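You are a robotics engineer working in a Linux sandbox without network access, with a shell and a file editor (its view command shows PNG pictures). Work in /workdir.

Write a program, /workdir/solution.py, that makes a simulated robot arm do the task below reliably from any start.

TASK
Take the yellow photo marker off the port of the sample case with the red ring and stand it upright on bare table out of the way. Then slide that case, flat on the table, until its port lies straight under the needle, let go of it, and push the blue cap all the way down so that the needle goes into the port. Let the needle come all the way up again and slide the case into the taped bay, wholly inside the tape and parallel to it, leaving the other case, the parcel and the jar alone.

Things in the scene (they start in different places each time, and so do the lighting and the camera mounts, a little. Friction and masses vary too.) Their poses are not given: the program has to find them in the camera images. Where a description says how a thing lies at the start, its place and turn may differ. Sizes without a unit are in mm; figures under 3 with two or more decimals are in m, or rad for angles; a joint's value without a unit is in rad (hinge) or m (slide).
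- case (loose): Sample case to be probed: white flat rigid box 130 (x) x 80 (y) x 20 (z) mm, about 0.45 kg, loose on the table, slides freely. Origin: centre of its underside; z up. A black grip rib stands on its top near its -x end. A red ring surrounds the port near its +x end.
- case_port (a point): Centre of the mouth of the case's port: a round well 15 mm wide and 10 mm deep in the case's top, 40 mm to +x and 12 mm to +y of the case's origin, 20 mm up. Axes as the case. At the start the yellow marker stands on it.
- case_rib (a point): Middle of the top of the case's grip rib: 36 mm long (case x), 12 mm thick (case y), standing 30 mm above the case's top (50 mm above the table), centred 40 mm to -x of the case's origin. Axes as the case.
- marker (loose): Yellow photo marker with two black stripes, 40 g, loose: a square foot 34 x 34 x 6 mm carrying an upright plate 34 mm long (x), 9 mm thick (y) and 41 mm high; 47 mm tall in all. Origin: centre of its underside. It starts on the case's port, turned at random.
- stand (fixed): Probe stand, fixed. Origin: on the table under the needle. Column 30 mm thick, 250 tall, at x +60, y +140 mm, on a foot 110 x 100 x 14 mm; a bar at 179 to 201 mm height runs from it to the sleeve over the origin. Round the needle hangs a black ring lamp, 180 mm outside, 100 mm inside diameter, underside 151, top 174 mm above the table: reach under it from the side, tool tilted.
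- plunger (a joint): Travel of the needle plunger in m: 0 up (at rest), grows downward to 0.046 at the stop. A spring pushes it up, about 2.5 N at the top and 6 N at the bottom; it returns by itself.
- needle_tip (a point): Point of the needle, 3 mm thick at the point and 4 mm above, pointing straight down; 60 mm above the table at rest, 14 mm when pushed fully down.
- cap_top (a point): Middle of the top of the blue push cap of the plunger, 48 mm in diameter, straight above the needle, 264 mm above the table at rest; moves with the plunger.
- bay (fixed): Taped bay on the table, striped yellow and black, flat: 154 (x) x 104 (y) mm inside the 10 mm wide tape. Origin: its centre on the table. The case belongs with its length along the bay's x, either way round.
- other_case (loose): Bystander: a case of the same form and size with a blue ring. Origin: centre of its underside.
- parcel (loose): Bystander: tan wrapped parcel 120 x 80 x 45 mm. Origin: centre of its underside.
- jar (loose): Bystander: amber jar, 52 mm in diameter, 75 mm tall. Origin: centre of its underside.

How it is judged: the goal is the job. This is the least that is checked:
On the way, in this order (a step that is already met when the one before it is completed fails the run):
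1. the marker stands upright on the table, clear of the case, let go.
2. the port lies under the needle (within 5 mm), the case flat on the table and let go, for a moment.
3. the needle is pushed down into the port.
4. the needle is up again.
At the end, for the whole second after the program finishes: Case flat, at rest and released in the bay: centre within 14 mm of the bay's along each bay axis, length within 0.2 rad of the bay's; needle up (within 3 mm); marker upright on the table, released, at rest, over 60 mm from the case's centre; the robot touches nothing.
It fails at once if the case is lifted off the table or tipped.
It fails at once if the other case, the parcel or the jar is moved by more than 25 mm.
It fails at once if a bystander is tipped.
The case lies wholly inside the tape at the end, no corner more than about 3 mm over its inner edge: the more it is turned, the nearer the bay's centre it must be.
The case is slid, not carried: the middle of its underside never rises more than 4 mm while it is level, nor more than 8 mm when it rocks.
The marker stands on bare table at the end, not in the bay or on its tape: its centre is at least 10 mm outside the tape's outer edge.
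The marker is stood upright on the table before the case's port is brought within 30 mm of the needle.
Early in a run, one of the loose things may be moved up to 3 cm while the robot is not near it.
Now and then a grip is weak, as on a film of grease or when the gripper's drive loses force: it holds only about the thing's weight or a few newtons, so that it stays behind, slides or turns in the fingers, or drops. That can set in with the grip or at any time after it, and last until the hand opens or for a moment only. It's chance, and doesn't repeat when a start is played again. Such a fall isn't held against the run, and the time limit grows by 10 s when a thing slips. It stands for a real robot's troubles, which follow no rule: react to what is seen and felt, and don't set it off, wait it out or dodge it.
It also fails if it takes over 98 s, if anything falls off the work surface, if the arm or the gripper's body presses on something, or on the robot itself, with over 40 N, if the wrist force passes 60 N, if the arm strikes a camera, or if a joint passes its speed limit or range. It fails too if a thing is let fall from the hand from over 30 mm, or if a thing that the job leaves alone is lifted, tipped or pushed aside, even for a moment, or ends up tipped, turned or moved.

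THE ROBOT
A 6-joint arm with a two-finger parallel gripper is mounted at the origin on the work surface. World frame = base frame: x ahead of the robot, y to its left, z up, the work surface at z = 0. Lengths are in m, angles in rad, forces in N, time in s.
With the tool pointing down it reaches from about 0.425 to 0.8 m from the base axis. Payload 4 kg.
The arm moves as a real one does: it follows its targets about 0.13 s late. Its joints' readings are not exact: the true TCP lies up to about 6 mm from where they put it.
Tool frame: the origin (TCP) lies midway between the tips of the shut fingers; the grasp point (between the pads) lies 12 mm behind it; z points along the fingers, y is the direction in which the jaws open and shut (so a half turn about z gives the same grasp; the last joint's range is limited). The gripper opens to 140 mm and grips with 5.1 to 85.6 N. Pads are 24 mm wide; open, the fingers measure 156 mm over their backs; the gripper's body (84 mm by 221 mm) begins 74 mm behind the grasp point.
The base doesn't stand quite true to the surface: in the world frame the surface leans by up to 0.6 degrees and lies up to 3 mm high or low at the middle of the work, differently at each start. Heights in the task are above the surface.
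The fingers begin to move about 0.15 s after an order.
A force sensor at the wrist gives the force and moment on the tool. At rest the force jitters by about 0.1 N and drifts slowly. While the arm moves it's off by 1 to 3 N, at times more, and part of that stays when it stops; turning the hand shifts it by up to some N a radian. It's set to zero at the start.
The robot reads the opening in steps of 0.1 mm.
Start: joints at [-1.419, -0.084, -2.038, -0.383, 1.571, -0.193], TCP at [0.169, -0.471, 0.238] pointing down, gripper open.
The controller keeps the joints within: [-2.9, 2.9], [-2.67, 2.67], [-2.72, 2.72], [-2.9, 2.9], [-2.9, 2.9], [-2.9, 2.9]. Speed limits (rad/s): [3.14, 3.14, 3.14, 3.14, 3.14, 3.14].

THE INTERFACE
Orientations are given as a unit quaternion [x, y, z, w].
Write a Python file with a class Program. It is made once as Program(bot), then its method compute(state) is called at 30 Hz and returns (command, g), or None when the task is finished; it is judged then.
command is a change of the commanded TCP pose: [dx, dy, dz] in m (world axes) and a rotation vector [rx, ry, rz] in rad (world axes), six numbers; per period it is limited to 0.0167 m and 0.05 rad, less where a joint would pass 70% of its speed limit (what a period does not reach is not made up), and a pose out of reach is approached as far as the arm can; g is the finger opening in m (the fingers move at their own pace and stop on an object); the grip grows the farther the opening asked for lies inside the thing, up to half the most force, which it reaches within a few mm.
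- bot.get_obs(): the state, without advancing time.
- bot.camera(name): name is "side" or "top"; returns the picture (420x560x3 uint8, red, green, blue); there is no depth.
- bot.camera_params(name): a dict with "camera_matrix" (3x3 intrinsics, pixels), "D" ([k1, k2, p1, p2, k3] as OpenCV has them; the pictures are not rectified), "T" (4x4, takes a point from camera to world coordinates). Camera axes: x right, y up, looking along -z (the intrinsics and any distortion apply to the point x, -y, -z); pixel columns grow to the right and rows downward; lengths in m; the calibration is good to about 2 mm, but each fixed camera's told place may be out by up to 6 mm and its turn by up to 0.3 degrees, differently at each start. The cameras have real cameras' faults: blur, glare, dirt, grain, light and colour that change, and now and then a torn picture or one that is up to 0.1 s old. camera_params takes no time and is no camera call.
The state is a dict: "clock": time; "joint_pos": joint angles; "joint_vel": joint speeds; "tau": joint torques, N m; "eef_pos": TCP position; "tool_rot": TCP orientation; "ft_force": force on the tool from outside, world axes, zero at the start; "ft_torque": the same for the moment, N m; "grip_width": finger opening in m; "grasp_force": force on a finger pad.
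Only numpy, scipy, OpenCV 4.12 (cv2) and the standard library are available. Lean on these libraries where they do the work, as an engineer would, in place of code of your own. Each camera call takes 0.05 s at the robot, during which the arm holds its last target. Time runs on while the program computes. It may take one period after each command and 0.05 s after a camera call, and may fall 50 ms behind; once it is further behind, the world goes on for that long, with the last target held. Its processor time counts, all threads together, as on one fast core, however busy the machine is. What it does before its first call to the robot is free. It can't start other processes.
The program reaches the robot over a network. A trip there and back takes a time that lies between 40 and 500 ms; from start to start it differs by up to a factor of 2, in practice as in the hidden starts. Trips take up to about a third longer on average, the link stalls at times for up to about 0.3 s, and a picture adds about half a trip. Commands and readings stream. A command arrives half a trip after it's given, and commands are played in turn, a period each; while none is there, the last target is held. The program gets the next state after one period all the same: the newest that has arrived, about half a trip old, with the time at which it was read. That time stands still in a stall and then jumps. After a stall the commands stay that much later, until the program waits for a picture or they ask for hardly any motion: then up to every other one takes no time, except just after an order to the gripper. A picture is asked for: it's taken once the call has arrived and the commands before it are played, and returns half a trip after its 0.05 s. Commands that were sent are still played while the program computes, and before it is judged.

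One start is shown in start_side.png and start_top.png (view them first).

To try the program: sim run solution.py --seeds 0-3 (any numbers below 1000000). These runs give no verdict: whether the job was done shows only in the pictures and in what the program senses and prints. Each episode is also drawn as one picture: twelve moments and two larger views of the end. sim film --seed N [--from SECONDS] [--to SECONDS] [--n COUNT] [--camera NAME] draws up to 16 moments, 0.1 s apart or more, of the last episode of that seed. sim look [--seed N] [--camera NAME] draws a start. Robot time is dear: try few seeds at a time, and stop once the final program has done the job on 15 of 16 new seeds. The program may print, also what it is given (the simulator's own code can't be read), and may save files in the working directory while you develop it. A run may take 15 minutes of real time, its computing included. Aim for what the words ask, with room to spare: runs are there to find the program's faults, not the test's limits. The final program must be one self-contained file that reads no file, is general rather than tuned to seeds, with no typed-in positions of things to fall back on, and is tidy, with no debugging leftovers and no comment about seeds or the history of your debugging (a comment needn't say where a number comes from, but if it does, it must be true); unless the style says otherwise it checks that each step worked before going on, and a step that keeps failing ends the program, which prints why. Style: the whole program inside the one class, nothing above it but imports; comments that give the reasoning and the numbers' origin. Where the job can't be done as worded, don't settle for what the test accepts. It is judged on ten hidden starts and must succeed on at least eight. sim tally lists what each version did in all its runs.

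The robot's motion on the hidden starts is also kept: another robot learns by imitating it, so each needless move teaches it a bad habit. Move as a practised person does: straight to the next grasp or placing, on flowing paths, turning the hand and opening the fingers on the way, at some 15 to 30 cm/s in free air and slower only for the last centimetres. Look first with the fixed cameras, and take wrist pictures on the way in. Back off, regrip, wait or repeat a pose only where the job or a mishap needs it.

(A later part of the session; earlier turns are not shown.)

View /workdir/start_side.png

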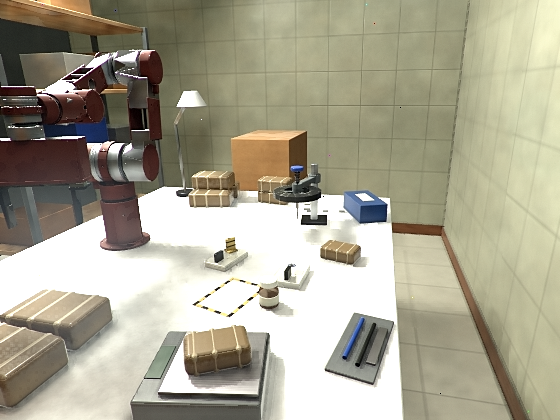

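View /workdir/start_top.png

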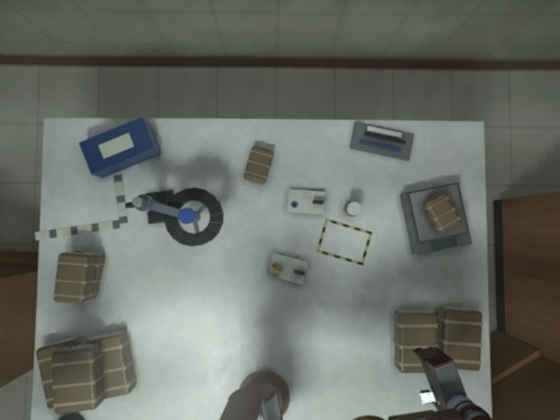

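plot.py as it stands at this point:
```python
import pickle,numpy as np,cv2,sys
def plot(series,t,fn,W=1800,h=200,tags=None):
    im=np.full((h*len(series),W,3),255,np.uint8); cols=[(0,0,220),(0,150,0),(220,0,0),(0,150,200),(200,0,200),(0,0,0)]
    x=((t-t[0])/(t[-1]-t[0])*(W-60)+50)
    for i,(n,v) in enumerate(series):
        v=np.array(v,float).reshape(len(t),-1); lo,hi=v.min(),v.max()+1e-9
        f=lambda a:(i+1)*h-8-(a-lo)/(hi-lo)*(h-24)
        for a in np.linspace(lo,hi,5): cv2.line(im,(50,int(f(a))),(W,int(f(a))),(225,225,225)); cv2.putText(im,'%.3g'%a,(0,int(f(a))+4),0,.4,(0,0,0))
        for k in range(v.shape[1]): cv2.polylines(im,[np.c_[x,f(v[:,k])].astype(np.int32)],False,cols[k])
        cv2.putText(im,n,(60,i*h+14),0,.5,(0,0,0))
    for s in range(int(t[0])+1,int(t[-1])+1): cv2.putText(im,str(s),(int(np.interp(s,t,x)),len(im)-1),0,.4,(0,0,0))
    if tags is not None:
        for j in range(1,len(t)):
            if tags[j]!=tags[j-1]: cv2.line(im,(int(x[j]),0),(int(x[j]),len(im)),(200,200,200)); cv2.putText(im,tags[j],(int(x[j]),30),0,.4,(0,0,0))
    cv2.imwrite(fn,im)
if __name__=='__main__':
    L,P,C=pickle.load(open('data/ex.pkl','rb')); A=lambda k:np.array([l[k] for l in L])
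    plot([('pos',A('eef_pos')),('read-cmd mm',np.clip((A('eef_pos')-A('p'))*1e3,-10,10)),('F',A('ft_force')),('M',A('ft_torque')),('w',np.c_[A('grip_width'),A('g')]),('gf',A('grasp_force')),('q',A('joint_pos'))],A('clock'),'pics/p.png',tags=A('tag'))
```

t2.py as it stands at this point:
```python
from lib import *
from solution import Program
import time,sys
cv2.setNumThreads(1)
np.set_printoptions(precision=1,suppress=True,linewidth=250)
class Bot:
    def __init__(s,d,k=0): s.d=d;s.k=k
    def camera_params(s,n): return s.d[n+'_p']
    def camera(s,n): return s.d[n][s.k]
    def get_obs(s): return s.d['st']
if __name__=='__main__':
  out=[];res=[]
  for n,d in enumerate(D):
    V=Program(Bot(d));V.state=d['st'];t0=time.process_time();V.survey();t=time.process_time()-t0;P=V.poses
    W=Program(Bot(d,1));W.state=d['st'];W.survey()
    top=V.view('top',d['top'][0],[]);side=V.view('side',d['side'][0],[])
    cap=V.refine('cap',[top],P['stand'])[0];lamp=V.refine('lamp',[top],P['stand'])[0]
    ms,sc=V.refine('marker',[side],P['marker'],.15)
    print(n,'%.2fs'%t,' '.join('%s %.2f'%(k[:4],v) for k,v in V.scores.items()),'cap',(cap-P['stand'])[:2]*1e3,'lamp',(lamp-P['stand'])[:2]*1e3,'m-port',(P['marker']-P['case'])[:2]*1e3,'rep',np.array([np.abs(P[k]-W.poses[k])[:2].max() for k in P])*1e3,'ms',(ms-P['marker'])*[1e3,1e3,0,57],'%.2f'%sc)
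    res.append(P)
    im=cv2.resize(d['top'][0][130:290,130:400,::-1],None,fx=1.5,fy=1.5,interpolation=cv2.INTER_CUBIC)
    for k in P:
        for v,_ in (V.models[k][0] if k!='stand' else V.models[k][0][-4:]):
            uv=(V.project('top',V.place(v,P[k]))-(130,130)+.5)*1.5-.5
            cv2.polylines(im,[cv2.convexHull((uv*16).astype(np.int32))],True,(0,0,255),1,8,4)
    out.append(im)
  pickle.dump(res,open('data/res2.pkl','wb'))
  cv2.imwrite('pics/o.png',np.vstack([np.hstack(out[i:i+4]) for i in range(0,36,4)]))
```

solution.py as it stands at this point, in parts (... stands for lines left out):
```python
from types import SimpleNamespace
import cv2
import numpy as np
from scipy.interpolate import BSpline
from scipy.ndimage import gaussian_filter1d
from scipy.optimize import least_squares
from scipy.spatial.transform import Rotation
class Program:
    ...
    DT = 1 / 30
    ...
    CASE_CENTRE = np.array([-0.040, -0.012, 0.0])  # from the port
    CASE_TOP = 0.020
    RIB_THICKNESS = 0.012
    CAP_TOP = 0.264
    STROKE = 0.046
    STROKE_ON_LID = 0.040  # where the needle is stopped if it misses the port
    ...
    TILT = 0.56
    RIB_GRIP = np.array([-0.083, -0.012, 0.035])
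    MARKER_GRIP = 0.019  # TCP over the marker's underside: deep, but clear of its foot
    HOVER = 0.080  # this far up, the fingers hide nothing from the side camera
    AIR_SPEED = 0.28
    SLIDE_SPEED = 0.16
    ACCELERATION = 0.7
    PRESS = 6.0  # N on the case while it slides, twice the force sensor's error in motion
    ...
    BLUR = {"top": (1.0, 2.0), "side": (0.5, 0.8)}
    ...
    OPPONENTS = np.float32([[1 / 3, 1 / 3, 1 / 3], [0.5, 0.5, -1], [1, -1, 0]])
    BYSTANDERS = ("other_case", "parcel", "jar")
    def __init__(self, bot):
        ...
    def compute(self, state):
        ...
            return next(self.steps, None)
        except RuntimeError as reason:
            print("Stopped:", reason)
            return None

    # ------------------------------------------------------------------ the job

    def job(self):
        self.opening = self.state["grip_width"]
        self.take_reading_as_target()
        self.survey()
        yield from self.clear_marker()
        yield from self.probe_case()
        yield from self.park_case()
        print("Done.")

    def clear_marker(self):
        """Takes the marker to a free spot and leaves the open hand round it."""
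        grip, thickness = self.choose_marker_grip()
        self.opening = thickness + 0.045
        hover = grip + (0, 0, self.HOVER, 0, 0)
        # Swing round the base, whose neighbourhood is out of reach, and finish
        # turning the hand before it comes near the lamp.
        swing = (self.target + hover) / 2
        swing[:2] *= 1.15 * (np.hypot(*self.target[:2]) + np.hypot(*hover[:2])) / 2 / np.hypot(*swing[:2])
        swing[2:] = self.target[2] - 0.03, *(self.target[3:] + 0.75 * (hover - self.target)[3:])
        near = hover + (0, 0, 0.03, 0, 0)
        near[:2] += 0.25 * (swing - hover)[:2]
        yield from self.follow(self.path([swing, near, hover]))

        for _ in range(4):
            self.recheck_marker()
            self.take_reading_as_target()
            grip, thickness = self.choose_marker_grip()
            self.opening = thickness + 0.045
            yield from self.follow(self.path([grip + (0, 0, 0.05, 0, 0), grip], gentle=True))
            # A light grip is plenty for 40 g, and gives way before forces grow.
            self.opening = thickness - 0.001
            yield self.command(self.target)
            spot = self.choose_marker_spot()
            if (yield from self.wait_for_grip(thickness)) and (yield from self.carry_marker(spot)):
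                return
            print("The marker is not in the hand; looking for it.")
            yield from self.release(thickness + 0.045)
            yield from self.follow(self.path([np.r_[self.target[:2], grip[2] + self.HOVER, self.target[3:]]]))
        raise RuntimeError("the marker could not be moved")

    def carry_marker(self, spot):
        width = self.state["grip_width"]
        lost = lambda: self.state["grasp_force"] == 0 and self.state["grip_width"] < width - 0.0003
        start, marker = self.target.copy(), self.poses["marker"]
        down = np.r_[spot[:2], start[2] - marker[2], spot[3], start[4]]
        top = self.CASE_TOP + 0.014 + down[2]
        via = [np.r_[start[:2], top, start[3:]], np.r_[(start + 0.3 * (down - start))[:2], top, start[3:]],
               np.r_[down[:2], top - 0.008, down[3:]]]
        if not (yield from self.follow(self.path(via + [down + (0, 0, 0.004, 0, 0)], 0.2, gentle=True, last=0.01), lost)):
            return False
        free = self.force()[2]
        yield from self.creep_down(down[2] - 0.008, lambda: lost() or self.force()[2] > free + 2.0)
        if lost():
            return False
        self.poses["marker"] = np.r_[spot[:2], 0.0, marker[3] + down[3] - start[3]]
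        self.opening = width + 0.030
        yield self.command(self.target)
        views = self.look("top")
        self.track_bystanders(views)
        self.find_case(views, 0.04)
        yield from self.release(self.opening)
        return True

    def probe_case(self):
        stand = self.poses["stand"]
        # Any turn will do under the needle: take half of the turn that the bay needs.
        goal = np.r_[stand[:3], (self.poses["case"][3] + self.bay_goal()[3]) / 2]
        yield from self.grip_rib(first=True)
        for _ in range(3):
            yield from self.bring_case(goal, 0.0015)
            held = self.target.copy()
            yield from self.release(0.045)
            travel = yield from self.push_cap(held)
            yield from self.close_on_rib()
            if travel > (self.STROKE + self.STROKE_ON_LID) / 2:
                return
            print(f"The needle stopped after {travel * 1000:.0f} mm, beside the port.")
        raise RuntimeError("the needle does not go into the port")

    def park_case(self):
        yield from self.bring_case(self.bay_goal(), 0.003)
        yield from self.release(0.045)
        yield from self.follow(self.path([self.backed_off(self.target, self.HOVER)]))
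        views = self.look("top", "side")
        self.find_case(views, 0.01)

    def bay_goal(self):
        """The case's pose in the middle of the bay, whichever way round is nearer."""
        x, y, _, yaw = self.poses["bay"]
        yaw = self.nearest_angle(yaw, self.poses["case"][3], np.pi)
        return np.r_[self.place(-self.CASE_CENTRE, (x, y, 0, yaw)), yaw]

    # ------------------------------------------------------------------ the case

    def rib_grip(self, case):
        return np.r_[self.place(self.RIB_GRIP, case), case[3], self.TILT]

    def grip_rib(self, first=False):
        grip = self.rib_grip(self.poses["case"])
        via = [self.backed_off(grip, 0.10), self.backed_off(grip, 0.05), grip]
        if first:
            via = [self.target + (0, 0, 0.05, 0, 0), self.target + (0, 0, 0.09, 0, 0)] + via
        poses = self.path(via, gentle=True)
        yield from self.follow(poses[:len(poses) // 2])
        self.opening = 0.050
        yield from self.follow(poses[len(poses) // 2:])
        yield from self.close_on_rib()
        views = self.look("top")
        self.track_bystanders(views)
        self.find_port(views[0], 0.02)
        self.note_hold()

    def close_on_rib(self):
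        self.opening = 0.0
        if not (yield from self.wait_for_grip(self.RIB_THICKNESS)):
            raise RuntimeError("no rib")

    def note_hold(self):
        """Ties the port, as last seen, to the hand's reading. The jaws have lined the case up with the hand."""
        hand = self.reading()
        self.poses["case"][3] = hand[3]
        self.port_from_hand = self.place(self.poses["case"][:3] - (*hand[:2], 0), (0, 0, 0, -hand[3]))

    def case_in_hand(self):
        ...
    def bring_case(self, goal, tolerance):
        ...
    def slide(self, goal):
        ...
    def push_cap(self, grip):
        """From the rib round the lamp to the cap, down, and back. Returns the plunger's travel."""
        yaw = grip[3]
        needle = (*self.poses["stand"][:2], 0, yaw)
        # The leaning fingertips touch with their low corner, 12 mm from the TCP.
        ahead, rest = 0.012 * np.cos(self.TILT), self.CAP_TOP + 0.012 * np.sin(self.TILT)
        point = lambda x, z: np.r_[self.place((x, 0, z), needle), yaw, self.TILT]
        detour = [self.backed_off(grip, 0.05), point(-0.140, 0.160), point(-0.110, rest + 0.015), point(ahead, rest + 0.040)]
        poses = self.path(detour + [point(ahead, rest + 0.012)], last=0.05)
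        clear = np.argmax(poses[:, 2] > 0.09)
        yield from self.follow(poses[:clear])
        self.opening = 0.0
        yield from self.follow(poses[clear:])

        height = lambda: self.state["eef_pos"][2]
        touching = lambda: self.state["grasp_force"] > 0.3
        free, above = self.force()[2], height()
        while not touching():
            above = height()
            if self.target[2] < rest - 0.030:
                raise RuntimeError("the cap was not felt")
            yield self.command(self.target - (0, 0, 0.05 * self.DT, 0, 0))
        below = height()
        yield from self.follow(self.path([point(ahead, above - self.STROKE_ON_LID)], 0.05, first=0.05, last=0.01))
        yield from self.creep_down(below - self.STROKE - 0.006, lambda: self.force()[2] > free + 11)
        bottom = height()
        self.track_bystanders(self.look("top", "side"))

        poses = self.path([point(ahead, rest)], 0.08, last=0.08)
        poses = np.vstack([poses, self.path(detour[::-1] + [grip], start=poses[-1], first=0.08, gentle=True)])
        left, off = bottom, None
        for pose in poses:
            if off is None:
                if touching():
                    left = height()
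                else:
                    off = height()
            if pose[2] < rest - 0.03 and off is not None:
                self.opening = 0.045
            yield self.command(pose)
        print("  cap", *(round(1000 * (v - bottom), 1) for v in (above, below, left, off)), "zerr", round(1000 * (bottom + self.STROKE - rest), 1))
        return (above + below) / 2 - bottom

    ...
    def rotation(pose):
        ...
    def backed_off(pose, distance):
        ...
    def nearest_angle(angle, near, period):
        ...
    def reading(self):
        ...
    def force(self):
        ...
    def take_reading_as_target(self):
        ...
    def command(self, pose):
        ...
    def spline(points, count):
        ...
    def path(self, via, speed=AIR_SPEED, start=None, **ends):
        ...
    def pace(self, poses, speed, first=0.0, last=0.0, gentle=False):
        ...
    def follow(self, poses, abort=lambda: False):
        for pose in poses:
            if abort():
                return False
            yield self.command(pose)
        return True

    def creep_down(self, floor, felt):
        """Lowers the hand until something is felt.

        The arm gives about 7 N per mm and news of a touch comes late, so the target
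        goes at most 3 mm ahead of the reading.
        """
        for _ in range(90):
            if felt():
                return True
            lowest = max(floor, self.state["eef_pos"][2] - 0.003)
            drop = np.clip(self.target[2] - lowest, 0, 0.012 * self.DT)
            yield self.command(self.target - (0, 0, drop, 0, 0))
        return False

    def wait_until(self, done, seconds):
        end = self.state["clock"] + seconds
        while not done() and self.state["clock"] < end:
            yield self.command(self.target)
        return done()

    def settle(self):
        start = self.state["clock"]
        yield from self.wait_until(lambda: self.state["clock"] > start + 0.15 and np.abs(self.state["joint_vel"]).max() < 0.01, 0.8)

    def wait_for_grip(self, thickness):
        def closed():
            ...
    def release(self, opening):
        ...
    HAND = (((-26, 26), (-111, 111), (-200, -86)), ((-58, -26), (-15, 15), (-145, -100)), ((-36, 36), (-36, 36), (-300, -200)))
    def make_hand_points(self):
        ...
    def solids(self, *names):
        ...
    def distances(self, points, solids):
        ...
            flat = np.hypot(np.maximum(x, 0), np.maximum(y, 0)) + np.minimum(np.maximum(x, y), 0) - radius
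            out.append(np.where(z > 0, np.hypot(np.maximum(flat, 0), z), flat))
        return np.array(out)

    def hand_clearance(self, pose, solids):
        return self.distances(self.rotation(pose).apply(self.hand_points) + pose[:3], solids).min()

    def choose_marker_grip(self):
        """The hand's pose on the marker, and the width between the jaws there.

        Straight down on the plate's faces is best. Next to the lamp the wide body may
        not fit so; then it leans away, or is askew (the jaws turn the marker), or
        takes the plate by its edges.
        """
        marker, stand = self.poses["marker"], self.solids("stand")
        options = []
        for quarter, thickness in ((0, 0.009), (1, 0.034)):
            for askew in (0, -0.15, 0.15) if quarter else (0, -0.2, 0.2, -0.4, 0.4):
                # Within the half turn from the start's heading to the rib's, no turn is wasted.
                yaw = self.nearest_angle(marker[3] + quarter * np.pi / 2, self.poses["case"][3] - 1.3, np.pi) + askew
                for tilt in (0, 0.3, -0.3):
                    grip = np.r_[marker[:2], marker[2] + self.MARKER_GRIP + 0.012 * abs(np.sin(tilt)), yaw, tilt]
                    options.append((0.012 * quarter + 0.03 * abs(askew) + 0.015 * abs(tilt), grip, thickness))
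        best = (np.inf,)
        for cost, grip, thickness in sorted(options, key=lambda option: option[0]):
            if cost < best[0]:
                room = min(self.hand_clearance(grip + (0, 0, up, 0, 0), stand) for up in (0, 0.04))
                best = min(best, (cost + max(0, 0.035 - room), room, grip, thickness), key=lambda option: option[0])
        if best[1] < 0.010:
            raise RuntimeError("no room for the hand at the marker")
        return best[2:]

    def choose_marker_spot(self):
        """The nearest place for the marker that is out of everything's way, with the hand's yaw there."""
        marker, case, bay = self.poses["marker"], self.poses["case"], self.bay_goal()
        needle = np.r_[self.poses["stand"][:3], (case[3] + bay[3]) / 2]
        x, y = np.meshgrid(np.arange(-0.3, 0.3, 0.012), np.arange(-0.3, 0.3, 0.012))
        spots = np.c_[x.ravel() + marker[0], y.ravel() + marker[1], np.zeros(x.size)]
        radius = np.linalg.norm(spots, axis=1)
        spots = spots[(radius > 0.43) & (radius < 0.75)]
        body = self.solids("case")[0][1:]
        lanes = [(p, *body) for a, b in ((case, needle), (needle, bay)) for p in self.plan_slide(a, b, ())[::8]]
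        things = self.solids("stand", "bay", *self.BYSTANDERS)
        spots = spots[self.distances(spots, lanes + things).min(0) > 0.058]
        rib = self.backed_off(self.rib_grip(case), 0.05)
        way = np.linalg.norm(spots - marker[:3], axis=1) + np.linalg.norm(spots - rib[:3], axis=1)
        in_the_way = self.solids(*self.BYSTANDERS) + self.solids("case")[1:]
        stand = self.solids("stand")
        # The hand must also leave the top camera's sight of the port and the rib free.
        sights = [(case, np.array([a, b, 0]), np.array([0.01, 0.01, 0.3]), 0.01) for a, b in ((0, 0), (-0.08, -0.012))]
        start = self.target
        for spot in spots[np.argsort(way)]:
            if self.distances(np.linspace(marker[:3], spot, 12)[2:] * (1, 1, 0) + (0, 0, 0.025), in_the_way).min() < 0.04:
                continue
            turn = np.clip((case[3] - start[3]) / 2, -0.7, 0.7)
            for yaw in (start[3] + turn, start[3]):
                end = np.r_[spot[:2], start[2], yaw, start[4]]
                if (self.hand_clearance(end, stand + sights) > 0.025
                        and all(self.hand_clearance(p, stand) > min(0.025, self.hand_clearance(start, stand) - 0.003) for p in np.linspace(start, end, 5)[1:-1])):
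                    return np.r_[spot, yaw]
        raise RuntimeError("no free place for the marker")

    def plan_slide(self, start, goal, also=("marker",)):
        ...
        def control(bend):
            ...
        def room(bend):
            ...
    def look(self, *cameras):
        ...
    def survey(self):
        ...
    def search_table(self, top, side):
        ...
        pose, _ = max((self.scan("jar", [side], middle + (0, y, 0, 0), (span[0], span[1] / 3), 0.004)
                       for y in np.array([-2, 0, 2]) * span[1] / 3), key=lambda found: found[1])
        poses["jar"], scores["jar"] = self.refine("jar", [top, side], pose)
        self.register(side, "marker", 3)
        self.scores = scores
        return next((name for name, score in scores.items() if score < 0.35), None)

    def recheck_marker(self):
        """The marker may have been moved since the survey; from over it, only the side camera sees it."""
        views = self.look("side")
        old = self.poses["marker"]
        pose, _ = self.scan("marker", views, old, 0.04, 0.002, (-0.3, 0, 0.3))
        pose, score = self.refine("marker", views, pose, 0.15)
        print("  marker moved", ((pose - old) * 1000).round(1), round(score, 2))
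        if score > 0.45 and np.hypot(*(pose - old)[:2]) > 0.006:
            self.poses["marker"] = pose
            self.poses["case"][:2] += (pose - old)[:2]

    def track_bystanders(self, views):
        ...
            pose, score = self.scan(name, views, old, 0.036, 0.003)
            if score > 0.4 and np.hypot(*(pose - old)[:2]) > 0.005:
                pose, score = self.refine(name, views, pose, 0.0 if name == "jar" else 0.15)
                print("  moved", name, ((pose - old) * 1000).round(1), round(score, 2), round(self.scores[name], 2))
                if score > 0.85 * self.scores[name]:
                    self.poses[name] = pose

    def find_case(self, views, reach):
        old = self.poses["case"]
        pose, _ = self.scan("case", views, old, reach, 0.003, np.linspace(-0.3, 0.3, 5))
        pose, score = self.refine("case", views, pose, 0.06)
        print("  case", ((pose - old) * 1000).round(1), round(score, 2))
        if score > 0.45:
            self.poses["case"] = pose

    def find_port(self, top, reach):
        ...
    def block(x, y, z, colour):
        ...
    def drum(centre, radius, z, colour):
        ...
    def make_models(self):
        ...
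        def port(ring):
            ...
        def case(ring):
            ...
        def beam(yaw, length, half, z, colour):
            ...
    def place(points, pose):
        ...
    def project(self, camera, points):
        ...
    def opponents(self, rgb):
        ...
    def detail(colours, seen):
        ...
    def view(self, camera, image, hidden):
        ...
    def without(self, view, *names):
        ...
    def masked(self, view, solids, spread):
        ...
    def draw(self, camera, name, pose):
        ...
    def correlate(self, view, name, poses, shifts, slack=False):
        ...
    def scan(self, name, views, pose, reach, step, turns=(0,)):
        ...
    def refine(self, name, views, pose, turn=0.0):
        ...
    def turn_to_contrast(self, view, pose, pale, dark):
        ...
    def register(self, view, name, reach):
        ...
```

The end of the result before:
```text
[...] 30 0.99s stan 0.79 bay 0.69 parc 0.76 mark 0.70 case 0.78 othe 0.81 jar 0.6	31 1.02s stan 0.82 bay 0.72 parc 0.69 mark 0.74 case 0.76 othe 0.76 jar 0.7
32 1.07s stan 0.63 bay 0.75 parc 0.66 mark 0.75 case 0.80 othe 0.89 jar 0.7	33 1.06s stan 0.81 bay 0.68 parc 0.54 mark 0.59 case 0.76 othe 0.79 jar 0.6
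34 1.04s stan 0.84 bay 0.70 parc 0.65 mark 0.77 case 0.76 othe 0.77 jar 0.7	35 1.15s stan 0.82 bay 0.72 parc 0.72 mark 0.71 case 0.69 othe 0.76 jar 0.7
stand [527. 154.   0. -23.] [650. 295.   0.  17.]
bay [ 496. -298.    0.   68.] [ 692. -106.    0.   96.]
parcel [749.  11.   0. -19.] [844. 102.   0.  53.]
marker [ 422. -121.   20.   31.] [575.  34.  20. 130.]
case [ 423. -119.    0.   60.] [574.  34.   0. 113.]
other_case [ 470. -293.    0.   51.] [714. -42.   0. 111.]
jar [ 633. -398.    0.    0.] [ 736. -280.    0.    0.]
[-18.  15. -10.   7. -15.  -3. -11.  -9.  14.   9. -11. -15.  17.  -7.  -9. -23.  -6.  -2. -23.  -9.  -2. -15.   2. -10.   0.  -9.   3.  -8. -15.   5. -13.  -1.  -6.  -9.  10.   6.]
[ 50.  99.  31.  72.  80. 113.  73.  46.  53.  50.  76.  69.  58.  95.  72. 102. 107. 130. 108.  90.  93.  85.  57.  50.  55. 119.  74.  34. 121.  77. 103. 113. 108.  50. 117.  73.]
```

```bash
cd /workdir; python3 - <<'E'
s=open('solution.py').read()
def sub(a,b,new):
    global s
    i=s.index(a);j=s.index(b,i);s=s[:i]+new+s[j:]
sub('    def job(self):','    def bay_goal(self):','''    def job(self):
        self.opening = self.state["grip_width"]
        self.take_reading_as_target()
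        self.survey()
        yield from self.fly_in()
        yield from self.clear_marker()
        yield from self.probe_case()
        yield from self.park_case()
        print("Done.")

    def fly_in(self):
        """Swings round the base to just short of the marker, and checks there whether anything was moved."""
        grip, thickness = self.choose_marker_grip()
        self.opening = thickness + 0.045
        start, hover = self.target, self.backed_off(grip, self.HOVER)
        swing = start + (hover - start) * (0.5, 0.5, 0.25, 0.6, 0.4)
        swing[:2] *= 1.1 * (np.hypot(*start[:2]) + np.hypot(*hover[:2])) / 2 / np.hypot(*swing[:2])
        yield from self.follow(self.path([swing, self.backed_off(hover, 0.06), hover]))
        yield from self.settle()
        views = self.look("top", "side")
        self.take_reading_as_target()
        self.track("marker", views)
        self.track("case", [self.without(view, "marker") for view in views])
        self.unread = views

    def clear_marker(self):
        for attempt in range(4):
            grip, thickness = self.choose_marker_grip()
            self.opening = thickness + 0.045
            yield from self.approach(grip, self.opening)
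            # A light grip is plenty for 40 g, and gives way before forces grow.
            self.opening = thickness - 0.001
            yield self.command(self.target)
            # The fingers take half a second to close: time to think.
            self.track_bystanders()
            spot = self.choose_marker_spot()
            placed = (yield from self.wait_for_grip(thickness)) and (yield from self.carry_marker(spot))
            yield from self.release(thickness + 0.030)
            if placed:
                return
            print("The marker slipped; looking for it.")
            yield from self.stand_back()
            self.find_marker(self.look("top", "side"))
        raise RuntimeError("the marker could not be moved")

    def carry_marker(self, spot):
        """Carries it low and sets it down by touch. False if it left the fingers."""
        lost = lambda: self.state["grasp_force"] == 0
        start, marker = self.target, self.poses["marker"]
        turn = spot[3] - start[3]
        down = np.r_[spot[:2] + self.place(start[:3] - marker[:3], (0, 0, 0, turn))[:2], start[2] - marker[2], spot[3], start[4]]
        top = down[2] + self.CASE_TOP + 0.014
        via = [np.r_[start[:2], top, start[3:]], np.r_[(start + 0.4 * (down - start))[:2], top, start[3:]],
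               np.r_[down[:2], top - 0.008, down[3:]], down + (0, 0, 0.003, 0, 0)]
        if (yield from self.follow(self.path(via, 0.2, gentle=True, last=0.012), lost)):
            free = self.force()[2]
            felt = yield from self.creep_down(down[2] - 0.008, lambda: lost() or self.force()[2] > free + 2.5)
            print("  set down", felt, round(1000 * (self.reading()[2] - down[2]), 1))
        self.poses["marker"] = np.r_[(marker + self.reading()[:4] - start[:4])[:2], 0.0, marker[3] + turn]
        return not lost()

    def probe_case(self):
        yield from self.grip_rib()
        # Any turn will do under the needle: take half of the turn that the bay needs.
        goal = np.r_[self.poses["stand"][:3], (self.poses["case"][3] + self.bay_goal()[3]) / 2]
        for _ in range(3):
            yield from self.bring_case(goal, 0.0015)
            yield from self.release(0.045)
            travel = yield from self.push_cap(np.r_[self.target[:2], self.RIB_GRIP[2], self.target[3:]])
            yield from self.close_on_rib()
            if travel > (self.STROKE + self.STROKE_ON_LID) / 2:
                return
            print(f"The needle stopped after {travel * 1000:.0f} mm, beside the port.")
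        raise RuntimeError("the needle does not go into the port")

    def park_case(self):
        yield from self.bring_case(self.bay_goal(), 0.003)
        yield from self.release(0.045)
        yield from self.follow(self.path([self.backed_off(self.target, self.HOVER)]))
        views = self.look("top", "side")
        self.find_case(views, 0.01)
        print("  final", ((self.poses["case"] - self.bay_goal()) * 1000).round(1))

''')
sub('    def grip_rib(self','    def note_hold','''    def grip_rib(self):
        yield from self.approach(self.rib_grip(self.poses["case"]), 0.050)
        yield from self.close_on_rib()
        self.unread = views = self.look("top")
        self.find_port(views[0], 0.02)
        self.note_hold()
        pose, score = self.refine("marker", views, self.poses["marker"])
        print("  marker", ((pose - self.poses["marker"]) * 1000).round(1), round(score, 2))
        self.track_bystanders()

    def close_on_rib(self):
        self.opening = 0.0
        yield self.command(self.target)
        self.track_bystanders()
        if not (yield from self.wait_for_grip(self.RIB_THICKNESS)):
            raise RuntimeError("no rib")
        yield from self.settle()

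''')
s=s.replace('''        self.track_bystanders(self.look("top", "side"))
''','''        self.unread = self.look("top")
''')
s=s.replace('''    def creep_down(self''','''    def approach(self, grip, opening):
        """To a grip along the fingers' direction, from low down by way of a lift that clears the marker and the ribs."""
        via = [self.backed_off(grip, 0.04), grip]
        if np.hypot(*(self.backed_off(grip, self.HOVER) - self.target)[:2]) > 0.04:
            via.insert(0, self.backed_off(grip, 0.09))
        if self.target[2] < 0.06:
            via = [self.backed_off(self.target, 0.05), self.backed_off(self.target, 0.10)] + via
        poses = self.path(via, gentle=True)
        yield from self.follow(poses[:len(poses) // 3])
        self.opening = opening
        yield from self.follow(poses[len(poses) // 3:])

    def stand_back(self):
        """Withdraws far enough for both cameras to see what the hand has left."""
        yield from self.follow(self.path([self.backed_off(self.target, 0.16)]))

    def creep_down(self''')
sub('    def choose_marker_grip','        best = (np.inf,)','''    def choose_marker_grip(self):
        """The hand's pose on the marker, and the width between the jaws there.

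        Best is the plate's faces, leaning as for the rib. If the wide body does not fit
        beside the lamp so, the hand goes askew (the jaws then turn the marker) or takes
        the plate by its edges.
        """
        marker, stand = self.poses["marker"], self.solids("stand", "jar")
        # The last joint ends 2.9 rad from the arm's plane, which lies up to 0.4 rad right of the hand.
        most = np.arctan2(marker[1], marker[0]) + 2.45
        options = []
        for quarter, thickness, skews in ((0, 0.009, (0, -0.2, 0.2, -0.4, 0.4)), (1, 0.034, (0,))):
            for askew in skews:
                yaw = self.nearest_angle(marker[3] + quarter * np.pi / 2 + askew, most - np.pi / 2, np.pi)
                for tilt in (self.TILT, 0.0):
                    # The pads' middle goes on the plate's axis.
                    tcp = self.place((0.012 * np.sin(tilt), 0, self.MARKER_GRIP + 0.012 * np.sin(tilt)), (*marker[:3], yaw))
                    turning = abs(yaw - self.poses["case"][3]) + self.TILT - tilt
                    options.append((0.02 * quarter + 0.03 * abs(askew) + 0.005 * turning, np.r_[tcp, yaw, tilt], thickness))
''')
s=s.replace("self.hand_clearance(grip + (0, 0, up, 0, 0), stand)","self.hand_clearance(self.backed_off(grip, up), stand)")
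sub('        stand = self.solids("stand")\n        # The hand must','        raise RuntimeError("no free place','''        tall, start = self.solids("stand", "jar"), self.target
        # From the rib, the hand must not hide the marker from the top camera.
        cover = self.rotation(rib).apply(self.hand_points) + self.rib_grip(case)[:3]
        turn = np.clip(case[3] - start[3], -0.7, 0.7)
        for spot in spots[np.argsort(way)]:
            if (np.linalg.norm((cover - spot)[:, :2], axis=1).min() < 0.06
                    or self.distances(np.linspace(marker[:3], spot, 12)[2:] * (1, 1, 0) + (0, 0, 0.025), in_the_way).min() < 0.04):
                continue
            end = np.r_[(start[:3] + spot - marker[:3])[:2], start[2] - marker[2], start[3] + turn, start[4]]
            if all(self.hand_clearance(pose, tall) > least for pose, least in zip(np.linspace(end, start, 4), (0.025, 0.02, 0.015))):
                return np.r_[spot, end[3]]
''')
sub('    def recheck_marker','    def find_case','''    def track(self, name, views):
        """Follows a thing that may have been moved by up to 3 cm, if it clearly fits better elsewhere."""
        old = self.poses[name]
        pose, score = self.scan(name, views, old, 0.036, 0.002)
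        if np.hypot(*(pose - old)[:2]) > 0.005 or name == "marker":
            pose, score = self.refine(name, views, pose, 0.0 if name == "jar" else 0.15)
            stay = self.scan(name, views, old, 0.002, 0.002)[1]
            print("  moved?", name, ((pose - old) * 1000).round(1), round(score, 2), round(stay, 2), round(self.state["clock"], 1))
            if score > max(0.35, stay + 0.1):
                self.poses[name] = pose

    def track_bystanders(self):
        """Works through the last pictures; kept for moments when the arm waits anyway."""
        views, self.unread = self.unread, None
        for name in self.BYSTANDERS if views else ():
            self.track(name, views)

    def find_marker(self, views):
        found = [self.scan("marker", views, np.r_[self.poses["marker"][:2], z, 0], 0.15, 0.003, np.arange(8) * np.pi / 8) for z in (0, self.CASE_TOP)]
        pose, score = self.refine("marker", views, max(found, key=lambda f: f[1])[0], 0.2)
        print("  marker found", pose, score, found)
        self.poses["marker"] = pose

''')
open('solution.py','w').write(s)
E
cat > devtail.py <<'E'

import pickle as _pk, builtins as _b
_Base=Program
class _Bot:
    def __init__(s,b,o): s.b=b;s.o=o
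    def camera_params(s,n): return s.b.camera_params(n)
    def get_obs(s): return s.b.get_obs()
    def camera(s,n):
        im=s.b.camera(n); o=s.o
        s.o.pics.append(dict(cam=n,im=im,st=s.b.get_obs(),tag=o.where(),poses={k:v.copy() for k,v in o.poses.items()},shift=o.cameras['side']['shift'].copy())); return im
class Program(_Base):
    def __init__(s,bot):
        s.pics=[];s.log=[];super().__init__(_Bot(bot,s))
        T=bot.camera_params('top')['T']; s.fn='/workdir/runs/%d.pkl'%(int(abs(T[0,3])*1e7)%100000); s.said=False
    def where(s):
        import sys
        f=sys._getframe();n=[]
        while f: n.append(f.f_code.co_name);f=f.f_back
        return '<'.join(n[2:n.index('job')]) if 'job' in n else ''
    def compute(s,st):
        if not s.said: print('log',s.fn[14:]);s.said=True
        try: c=super().compute(st)
        except Exception:
            import traceback;print(traceback.format_exc());c=None
        g=s.steps;n=[]
        while g is not None and hasattr(g,'gi_code'): n.append(g.gi_code.co_name);g=g.gi_yieldfrom
        n=[x for x in n if x not in('follow','wait_until')]
        s.log.append(dict(st,p=s.target.copy(),g=s.opening,tag=n[-1]))
        big=np.linalg.norm(st['ft_force'])>35
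        if c is None or big or len(s.log)%150==0: _pk.dump((s.log,s.pics,{n:s.bot.camera_params(n) for n in('top','side')},s.poses),open(s.fn,'wb'))
        return c
E
mkdir -p runs; cat > go.sh <<'E'
cat solution.py devtail.py $2 > dev.py; sim run dev.py --seeds $1
E
cat > pl.py <<'E'
import sys,pickle,numpy as np
from plot import plot
L,P,C,_=pickle.load(open('runs/%s.pkl'%sys.argv[1],'rb'))
if len(sys.argv)>2: L=[l for l in L if float(sys.argv[2])<l['clock']<float(sys.argv[3])]
A=lambda k:np.array([l[k] for l in L]);t=A('clock')
v=np.r_[0,np.linalg.norm(np.diff(A('p')[:,:3],axis=0),axis=1)*30]
plot([('pos',A('eef_pos')),('speed',v),('read-cmd mm',np.clip((A('eef_pos')-A('p')[:,:3])*1e3,-5,5)),('F',A('ft_force')),('w',np.c_[A('grip_width'),A('g')].clip(0,.06)),('gf',A('grasp_force')),('q',A('joint_pos'))],t,'pics/p.png',h=160,tags=[x[:9] for x in A('tag')])
E
cat > t5.py <<'E'
from t2 import *
res=pickle.load(open('data/res2.pkl','rb'))
from scipy.spatial.transform import Rotation as Rot
def ik(V,p):
    R=V.rotation(p);z=R.apply([0,0,1]);x=R.apply([1,0,0]);W=p[:3]-.2605*z
    q1=np.arctan2(W[1],W[0])-np.arcsin(.0957/np.hypot(*W[:2]));n=np.array([-np.sin(q1),np.cos(q1),0]);r=np.array([np.cos(q1),np.sin(q1),0])
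    e=-np.cross(n,z);e/=np.linalg.norm(e);q6=np.arctan2(np.cross(e,x)@z,e@x)
    c=np.arctan2(e@r,e[2]);U=W-.2271*e;a,b=U@r,U[2]-.3016;d=np.hypot(a,b)
    el=np.arccos(np.clip((d*d-.3155**2-.3128**2)/(2*.3155*.3128),-1,1));q2=np.arctan2(a,b)-np.arctan2(.3128*np.sin(el),.3155+.3128*np.cos(el))
    return np.array([q1,q2,-el,c-q2-el,np.arccos(-n@z),q6])
if __name__=='__main__':
  np.set_printoptions(precision=2)
  for n,(d,P) in enumerate(zip(D,res)):
    V=Program(Bot(d));V.state=d['st'];V.poses={k:v.copy() for k,v in P.items()};V.take_reading_as_target()
    if n==0: print(ik(V,V.target),d['st']['joint_pos'])
    t0=time.process_time();g,th=V.choose_marker_grip();t1=time.process_time();V.target=g
    room=V.hand_clearance(g,V.solids('stand'))
    spot=V.choose_marker_spot();t2=time.process_time();V.poses['marker']=spot
    c=P['case'];b=V.bay_goal();N=np.r_[P['stand'][:3],(c[3]+b[3])/2];o='';Q=[ik(V,g),ik(V,g+np.r_[spot[:2]-g[:2],-.02,spot[3]-g[3],0])]
    outline=V.CASE_CENTRE+np.array([(x,y,0) for x in np.linspace(-.065,.065,27) for y in np.linspace(-.04,.04,17)])
    for a,e in((c,N),(N,b)):
        t3=time.process_time();r=V.plan_slide(a,e);t3=time.process_time()-t3
        dd=V.distances(V.place(outline,r.T[:,:,None]),V.solids('stand','marker',*V.BYSTANDERS)).min((0,2))
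        hc=min(V.hand_clearance(V.rib_grip(p),V.solids('stand','marker',*V.BYSTANDERS)) for p in r[::4]);Q+=[ik(V,V.rib_grip(p)) for p in r[::4]]
        o+=' | %.2fs room %.0f/%.0f/%.0f hand %.0f bend %.0f'%(t3,dd[0]*1e3,dd.min()*1e3,dd[-1]*1e3,hc*1e3,np.abs(r-np.linspace(a,e,81))[:,:2].max()*1e3)
    Q=np.array(Q)
    print(n,'%.2f %.2f'%(t1-t0,t2-t1),'dyaw %.2f tilt %.2f th %d room %.0f'%(g[3]-P['marker'][3],g[4],th*1e3,room*1e3),'spot',spot[:2],'d %.2f'%np.hypot(*(spot-g[:4])[:2]),o,'q3',Q[:,2].min().round(2),'q6',Q[:,5].min().round(2))
E
python3 t5.py
```

```text
[-1.42 -0.08 -2.05 -0.38  1.57 -0.19] [-1.42 -0.08 -2.05 -0.38  1.57 -0.19]
0 0.00 0.22 dyaw 0.00 tilt 0.56 th 9 room 137 spot [0.43 0.03] d 0.10  | 0.00s room 38/38/55 hand 28 bend 0 | 0.18s room 55/24/58 hand 27 bend 29 q3 -2.43 q6 -2.27
1 0.00 0.03 dyaw 0.00 tilt 0.56 th 9 room 183 spot [ 0.65 -0.01] d 0.13  | 0.00s room 63/49/62 hand 28 bend 0 | 0.01s room 62/53/72 hand 27 bend 0 q3 -2.14 q6 -2.39
2 0.00 0.04 dyaw 0.00 tilt 0.56 th 9 room 61 spot [0.46 0.02] d 0.11  | 0.01s room 57/40/65 hand 28 bend 0 | 0.01s room 65/56/77 hand 28 bend 0 q3 -2.54 q6 -2.1
3 0.00 0.03 dyaw 0.00 tilt 0.56 th 9 room 208 spot [ 0.43 -0.06] d 0.11  | 0.00s room 59/38/63 hand 28 bend 0 | 0.01s room 63/42/75 hand 19 bend 0 q3 -2.5 q6 -2.58
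4 0.00 0.03 dyaw 0.00 tilt 0.56 th 9 room 147 spot [ 0.47 -0.04] d 0.10  | 0.00s room 45/44/64 hand 28 bend 0 | 0.00s room 64/43/92 hand 28 bend 0 q3 -2.37 q6 -2.33
5 0.00 0.13 dyaw 0.00 tilt 0.56 th 9 room 150 spot [0.44 0.02] d 0.09  | 0.01s room 40/40/63 hand 28 bend 0 | 0.15s room 63/23/34 hand 28 bend 33 q3 -2.41 q6 -2.45
6 0.00 0.03 dyaw 0.00 tilt 0.56 th 9 room 232 spot [0.64 0.01] d 0.14  | 0.00s room 64/49/59 hand 28 bend 0 | 0.00s room 59/46/78 hand 21 bend 0 q3 -2.28 q6 -2.44
7 0.00 0.03 dyaw 0.00 tilt 0.56 th 9 room 198 spot [0.43 0.1 ] d 0.15  | 0.00s room 78/43/65 hand 28 bend 0 | 0.00s room 65/42/89 hand 28 bend 0 q3 -2.64 q6 -2.23
8 0.00 0.03 dyaw 0.00 tilt 0.56 th 9 room 259 spot [0.44 0.03] d 0.14  | 0.00s room 76/39/57 hand 28 bend 0 | 0.00s room 57/52/96 hand 28 bend 0 q3 -2.59 q6 -2.39
9 0.00 0.03 dyaw 0.00 tilt 0.56 th 9 room 166 spot [ 0.46 -0.07] d 0.11  | 0.00s room 46/46/64 hand 28 bend 0 | 0.00s room 64/64/88 hand 28 bend 0 q3 -2.28 q6 -2.23
10 0.00 0.34 dyaw 0.00 tilt 0.56 th 9 room 224 spot [0.43 0.07] d 0.17  | 0.15s room 75/25/56 hand 28 bend 6 | 0.20s room 56/23/50 hand 22 bend 26 q3 -2.55 q6 -2.56
11 0.00 0.17 dyaw 0.00 tilt 0.56 th 9 room 113 spot [0.44 0.02] d 0.10  | 0.00s room 44/42/65 hand 28 bend 0 | 0.17s room 65/24/72 hand 19 bend 10 q3 -2.63 q6 -2.51
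12 0.00 0.03 dyaw 0.00 tilt 0.56 th 9 room 185 spot [ 0.46 -0.08] d 0.11  | 0.00s room 42/42/63 hand 28 bend 0 | 0.00s room 63/38/108 hand 28 bend 0 q3 -2.24 q6 -2.41
13 0.00 0.03 dyaw 0.00 tilt 0.56 th 9 room 145 spot [0.43 0.02] d 0.09  | 0.00s room 42/42/64 hand 28 bend 0 | 0.01s room 64/64/83 hand 28 bend 0 q3 -2.64 q6 -2.23
14 0.00 0.06 dyaw 0.00 tilt 0.56 th 9 room 308 spot [ 0.62 -0.29] d 0.26  | 0.00s room 36/36/65 hand 28 bend 0 | 0.00s room 65/65/106 hand 28 bend 0 q3 -2.45 q6 -2.09
15 0.00 0.03 dyaw 0.00 tilt 0.56 th 9 room 176 spot [0.43 0.06] d 0.14  | 0.00s room 79/49/54 hand 28 bend 0 | 0.00s room 54/31/61 hand 28 bend 0 q3 -2.66 q6 -2.54
16 0.00 0.11 dyaw 0.00 tilt 0.56 th 9 room 88 spot [ 0.69 -0.02] d 0.25  | 0.01s room 116/60/65 hand 28 bend 0 | 0.01s room 65/29/53 hand 28 bend 0 q3 -2.19 q6 -2.43
17 0.00 0.03 dyaw 0.00 tilt 0.56 th 9 room 154 spot [0.42 0.11] d 0.13  | 0.01s room 80/36/52 hand 28 bend 0 | 0.01s room 52/28/74 hand 28 bend 0 q3 -2.31 q6 -2.74
18 0.00 0.03 dyaw 0.00 tilt 0.56 th 9 room 127 spot [ 0.48 -0.08] d 0.10  | 0.01s room 34/34/55 hand 28 bend 0 | 0.01s room 55/33/51 hand 19 bend 0 q3 -2.15 q6 -2.39
19 0.00 0.03 dyaw 0.00 tilt 0.56 th 9 room 210 spot [ 0.43 -0.04] d 0.10  | 0.00s room 50/44/59 hand 28 bend 0 | 0.01s room 59/31/84 hand 28 bend 0 q3 -2.33 q6 -2.44
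20 0.00 0.03 dyaw 0.00 tilt 0.56 th 9 room 141 spot [ 0.42 -0.11] d 0.10  | 0.01s room 45/45/53 hand 28 bend 0 | 0.00s room 53/53/101 hand 28 bend 0 q3 -2.1 q6 -2.67
21 0.00 0.03 dyaw 0.00 tilt 0.56 th 9 room 95 spot [0.43 0.02] d 0.10  | 0.00s room 44/41/64 hand 28 bend 0 | 0.00s room 64/64/81 hand 14 bend 0 q3 -2.64 q6 -2.14
22 0.00 0.02 dyaw 0.00 tilt 0.56 th 9 room 35 spot [ 0.43 -0.01] d 0.11  | 0.00s room 33/33/61 hand 28 bend 0 | 0.00s room 61/39/99 hand 27 bend 0 q3 -2.36 q6 -2.52
23 0.00 0.02 dyaw 0.00 tilt 0.56 th 9 room 97 spot [0.45 0.01] d 0.12  | 0.00s room 72/35/65 hand 28 bend 0 | 0.00s room 65/61/76 hand 21 bend 0 q3 -2.59 q6 -1.98
24 0.00 0.02 dyaw 0.00 tilt 0.56 th 9 room 84 spot [0.43 0.08] d 0.10  | 0.00s room 49/41/47 hand 28 bend 0 | 0.00s room 47/47/60 hand 28 bend 0 q3 -2.68 q6 -2.11
25 0.00 0.02 dyaw 0.00 tilt 0.56 th 9 room 177 spot [ 0.63 -0.04] d 0.15  | 0.00s room 73/54/64 hand 28 bend 0 | 0.00s room 64/40/99 hand 28 bend 0 q3 -2.18 q6 -2.68
26 0.00 0.12 dyaw 0.00 tilt 0.56 th 9 room 103 spot [ 0.44 -0.04] d 0.11  | 0.00s room 46/43/43 hand 28 bend 0 | 0.14s room 43/23/37 hand 19 bend 12 q3 -2.4 q6 -2.27
27 0.00 0.03 dyaw 0.00 tilt 0.56 th 9 room 74 spot [0.43 0.12] d 0.10  | 0.00s room 45/43/56 hand 28 bend 0 | 0.00s room 56/51/51 hand 28 bend 0 q3 -2.64 q6 -1.98
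28 0.00 0.12 dyaw 0.00 tilt 0.56 th 9 room 160 spot [0.43 0.08] d 0.16  | 0.00s room 33/33/55 hand 28 bend 0 | 0.10s room 55/24/38 hand 28 bend 3 q3 -2.41 q6 -2.72
29 0.00 0.03 dyaw 0.00 tilt 0.56 th 9 room 113 spot [0.42 0.1 ] d 0.14  | 0.00s room 59/40/40 hand 28 bend 0 | 0.00s room 40/40/72 hand 15 bend 0 q3 -2.69 q6 -2.18
30 0.00 0.03 dyaw 0.00 tilt 0.56 th 9 room 167 spot [ 0.66 -0.03] d 0.24  | 0.00s room 169/61/61 hand 28 bend 0 | 0.00s room 61/43/71 hand 28 bend 0 q3 -2.26 q6 -2.48
31 0.00 0.30 dyaw 0.00 tilt 0.56 th 9 room 167 spot [0.44 0.06] d 0.13  | 0.19s room 68/24/62 hand 28 bend 9 | 0.12s room 62/21/90 hand 28 bend 77 q3 -2.59 q6 -2.57
32 0.00 0.03 dyaw 0.00 tilt 0.56 th 9 room 85 spot [ 0.44 -0.02] d 0.09  | 0.00s room 42/42/57 hand 28 bend 0 | 0.00s room 57/48/57 hand 28 bend 0 q3 -2.23 q6 -2.39
33 0.00 0.03 dyaw 0.00 tilt 0.56 th 9 room 212 spot [0.44 0.07] d 0.11  | 0.00s room 49/40/56 hand 28 bend 0 | 0.00s room 56/52/125 hand 28 bend 0 q3 -2.45 q6 -2.53
34 0.00 0.14 dyaw 0.00 tilt 0.56 th 9 room 131 spot [ 0.66 -0.04] d 0.20  | 0.00s room 77/65/65 hand 28 bend 0 | 0.12s room 65/24/46 hand 19 bend 4 q3 -2.0 q6 -2.59
35 0.00 0.31 dyaw 0.00 tilt 0.56 th 9 room 288 spot [ 0.31 -0.3 ] d 0.24  | 0.15s room 73/24/46 hand 28 bend 4 | 0.16s room 46/18/26 hand 28 bend 75 q3 -2.31 q6 -2.86
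```

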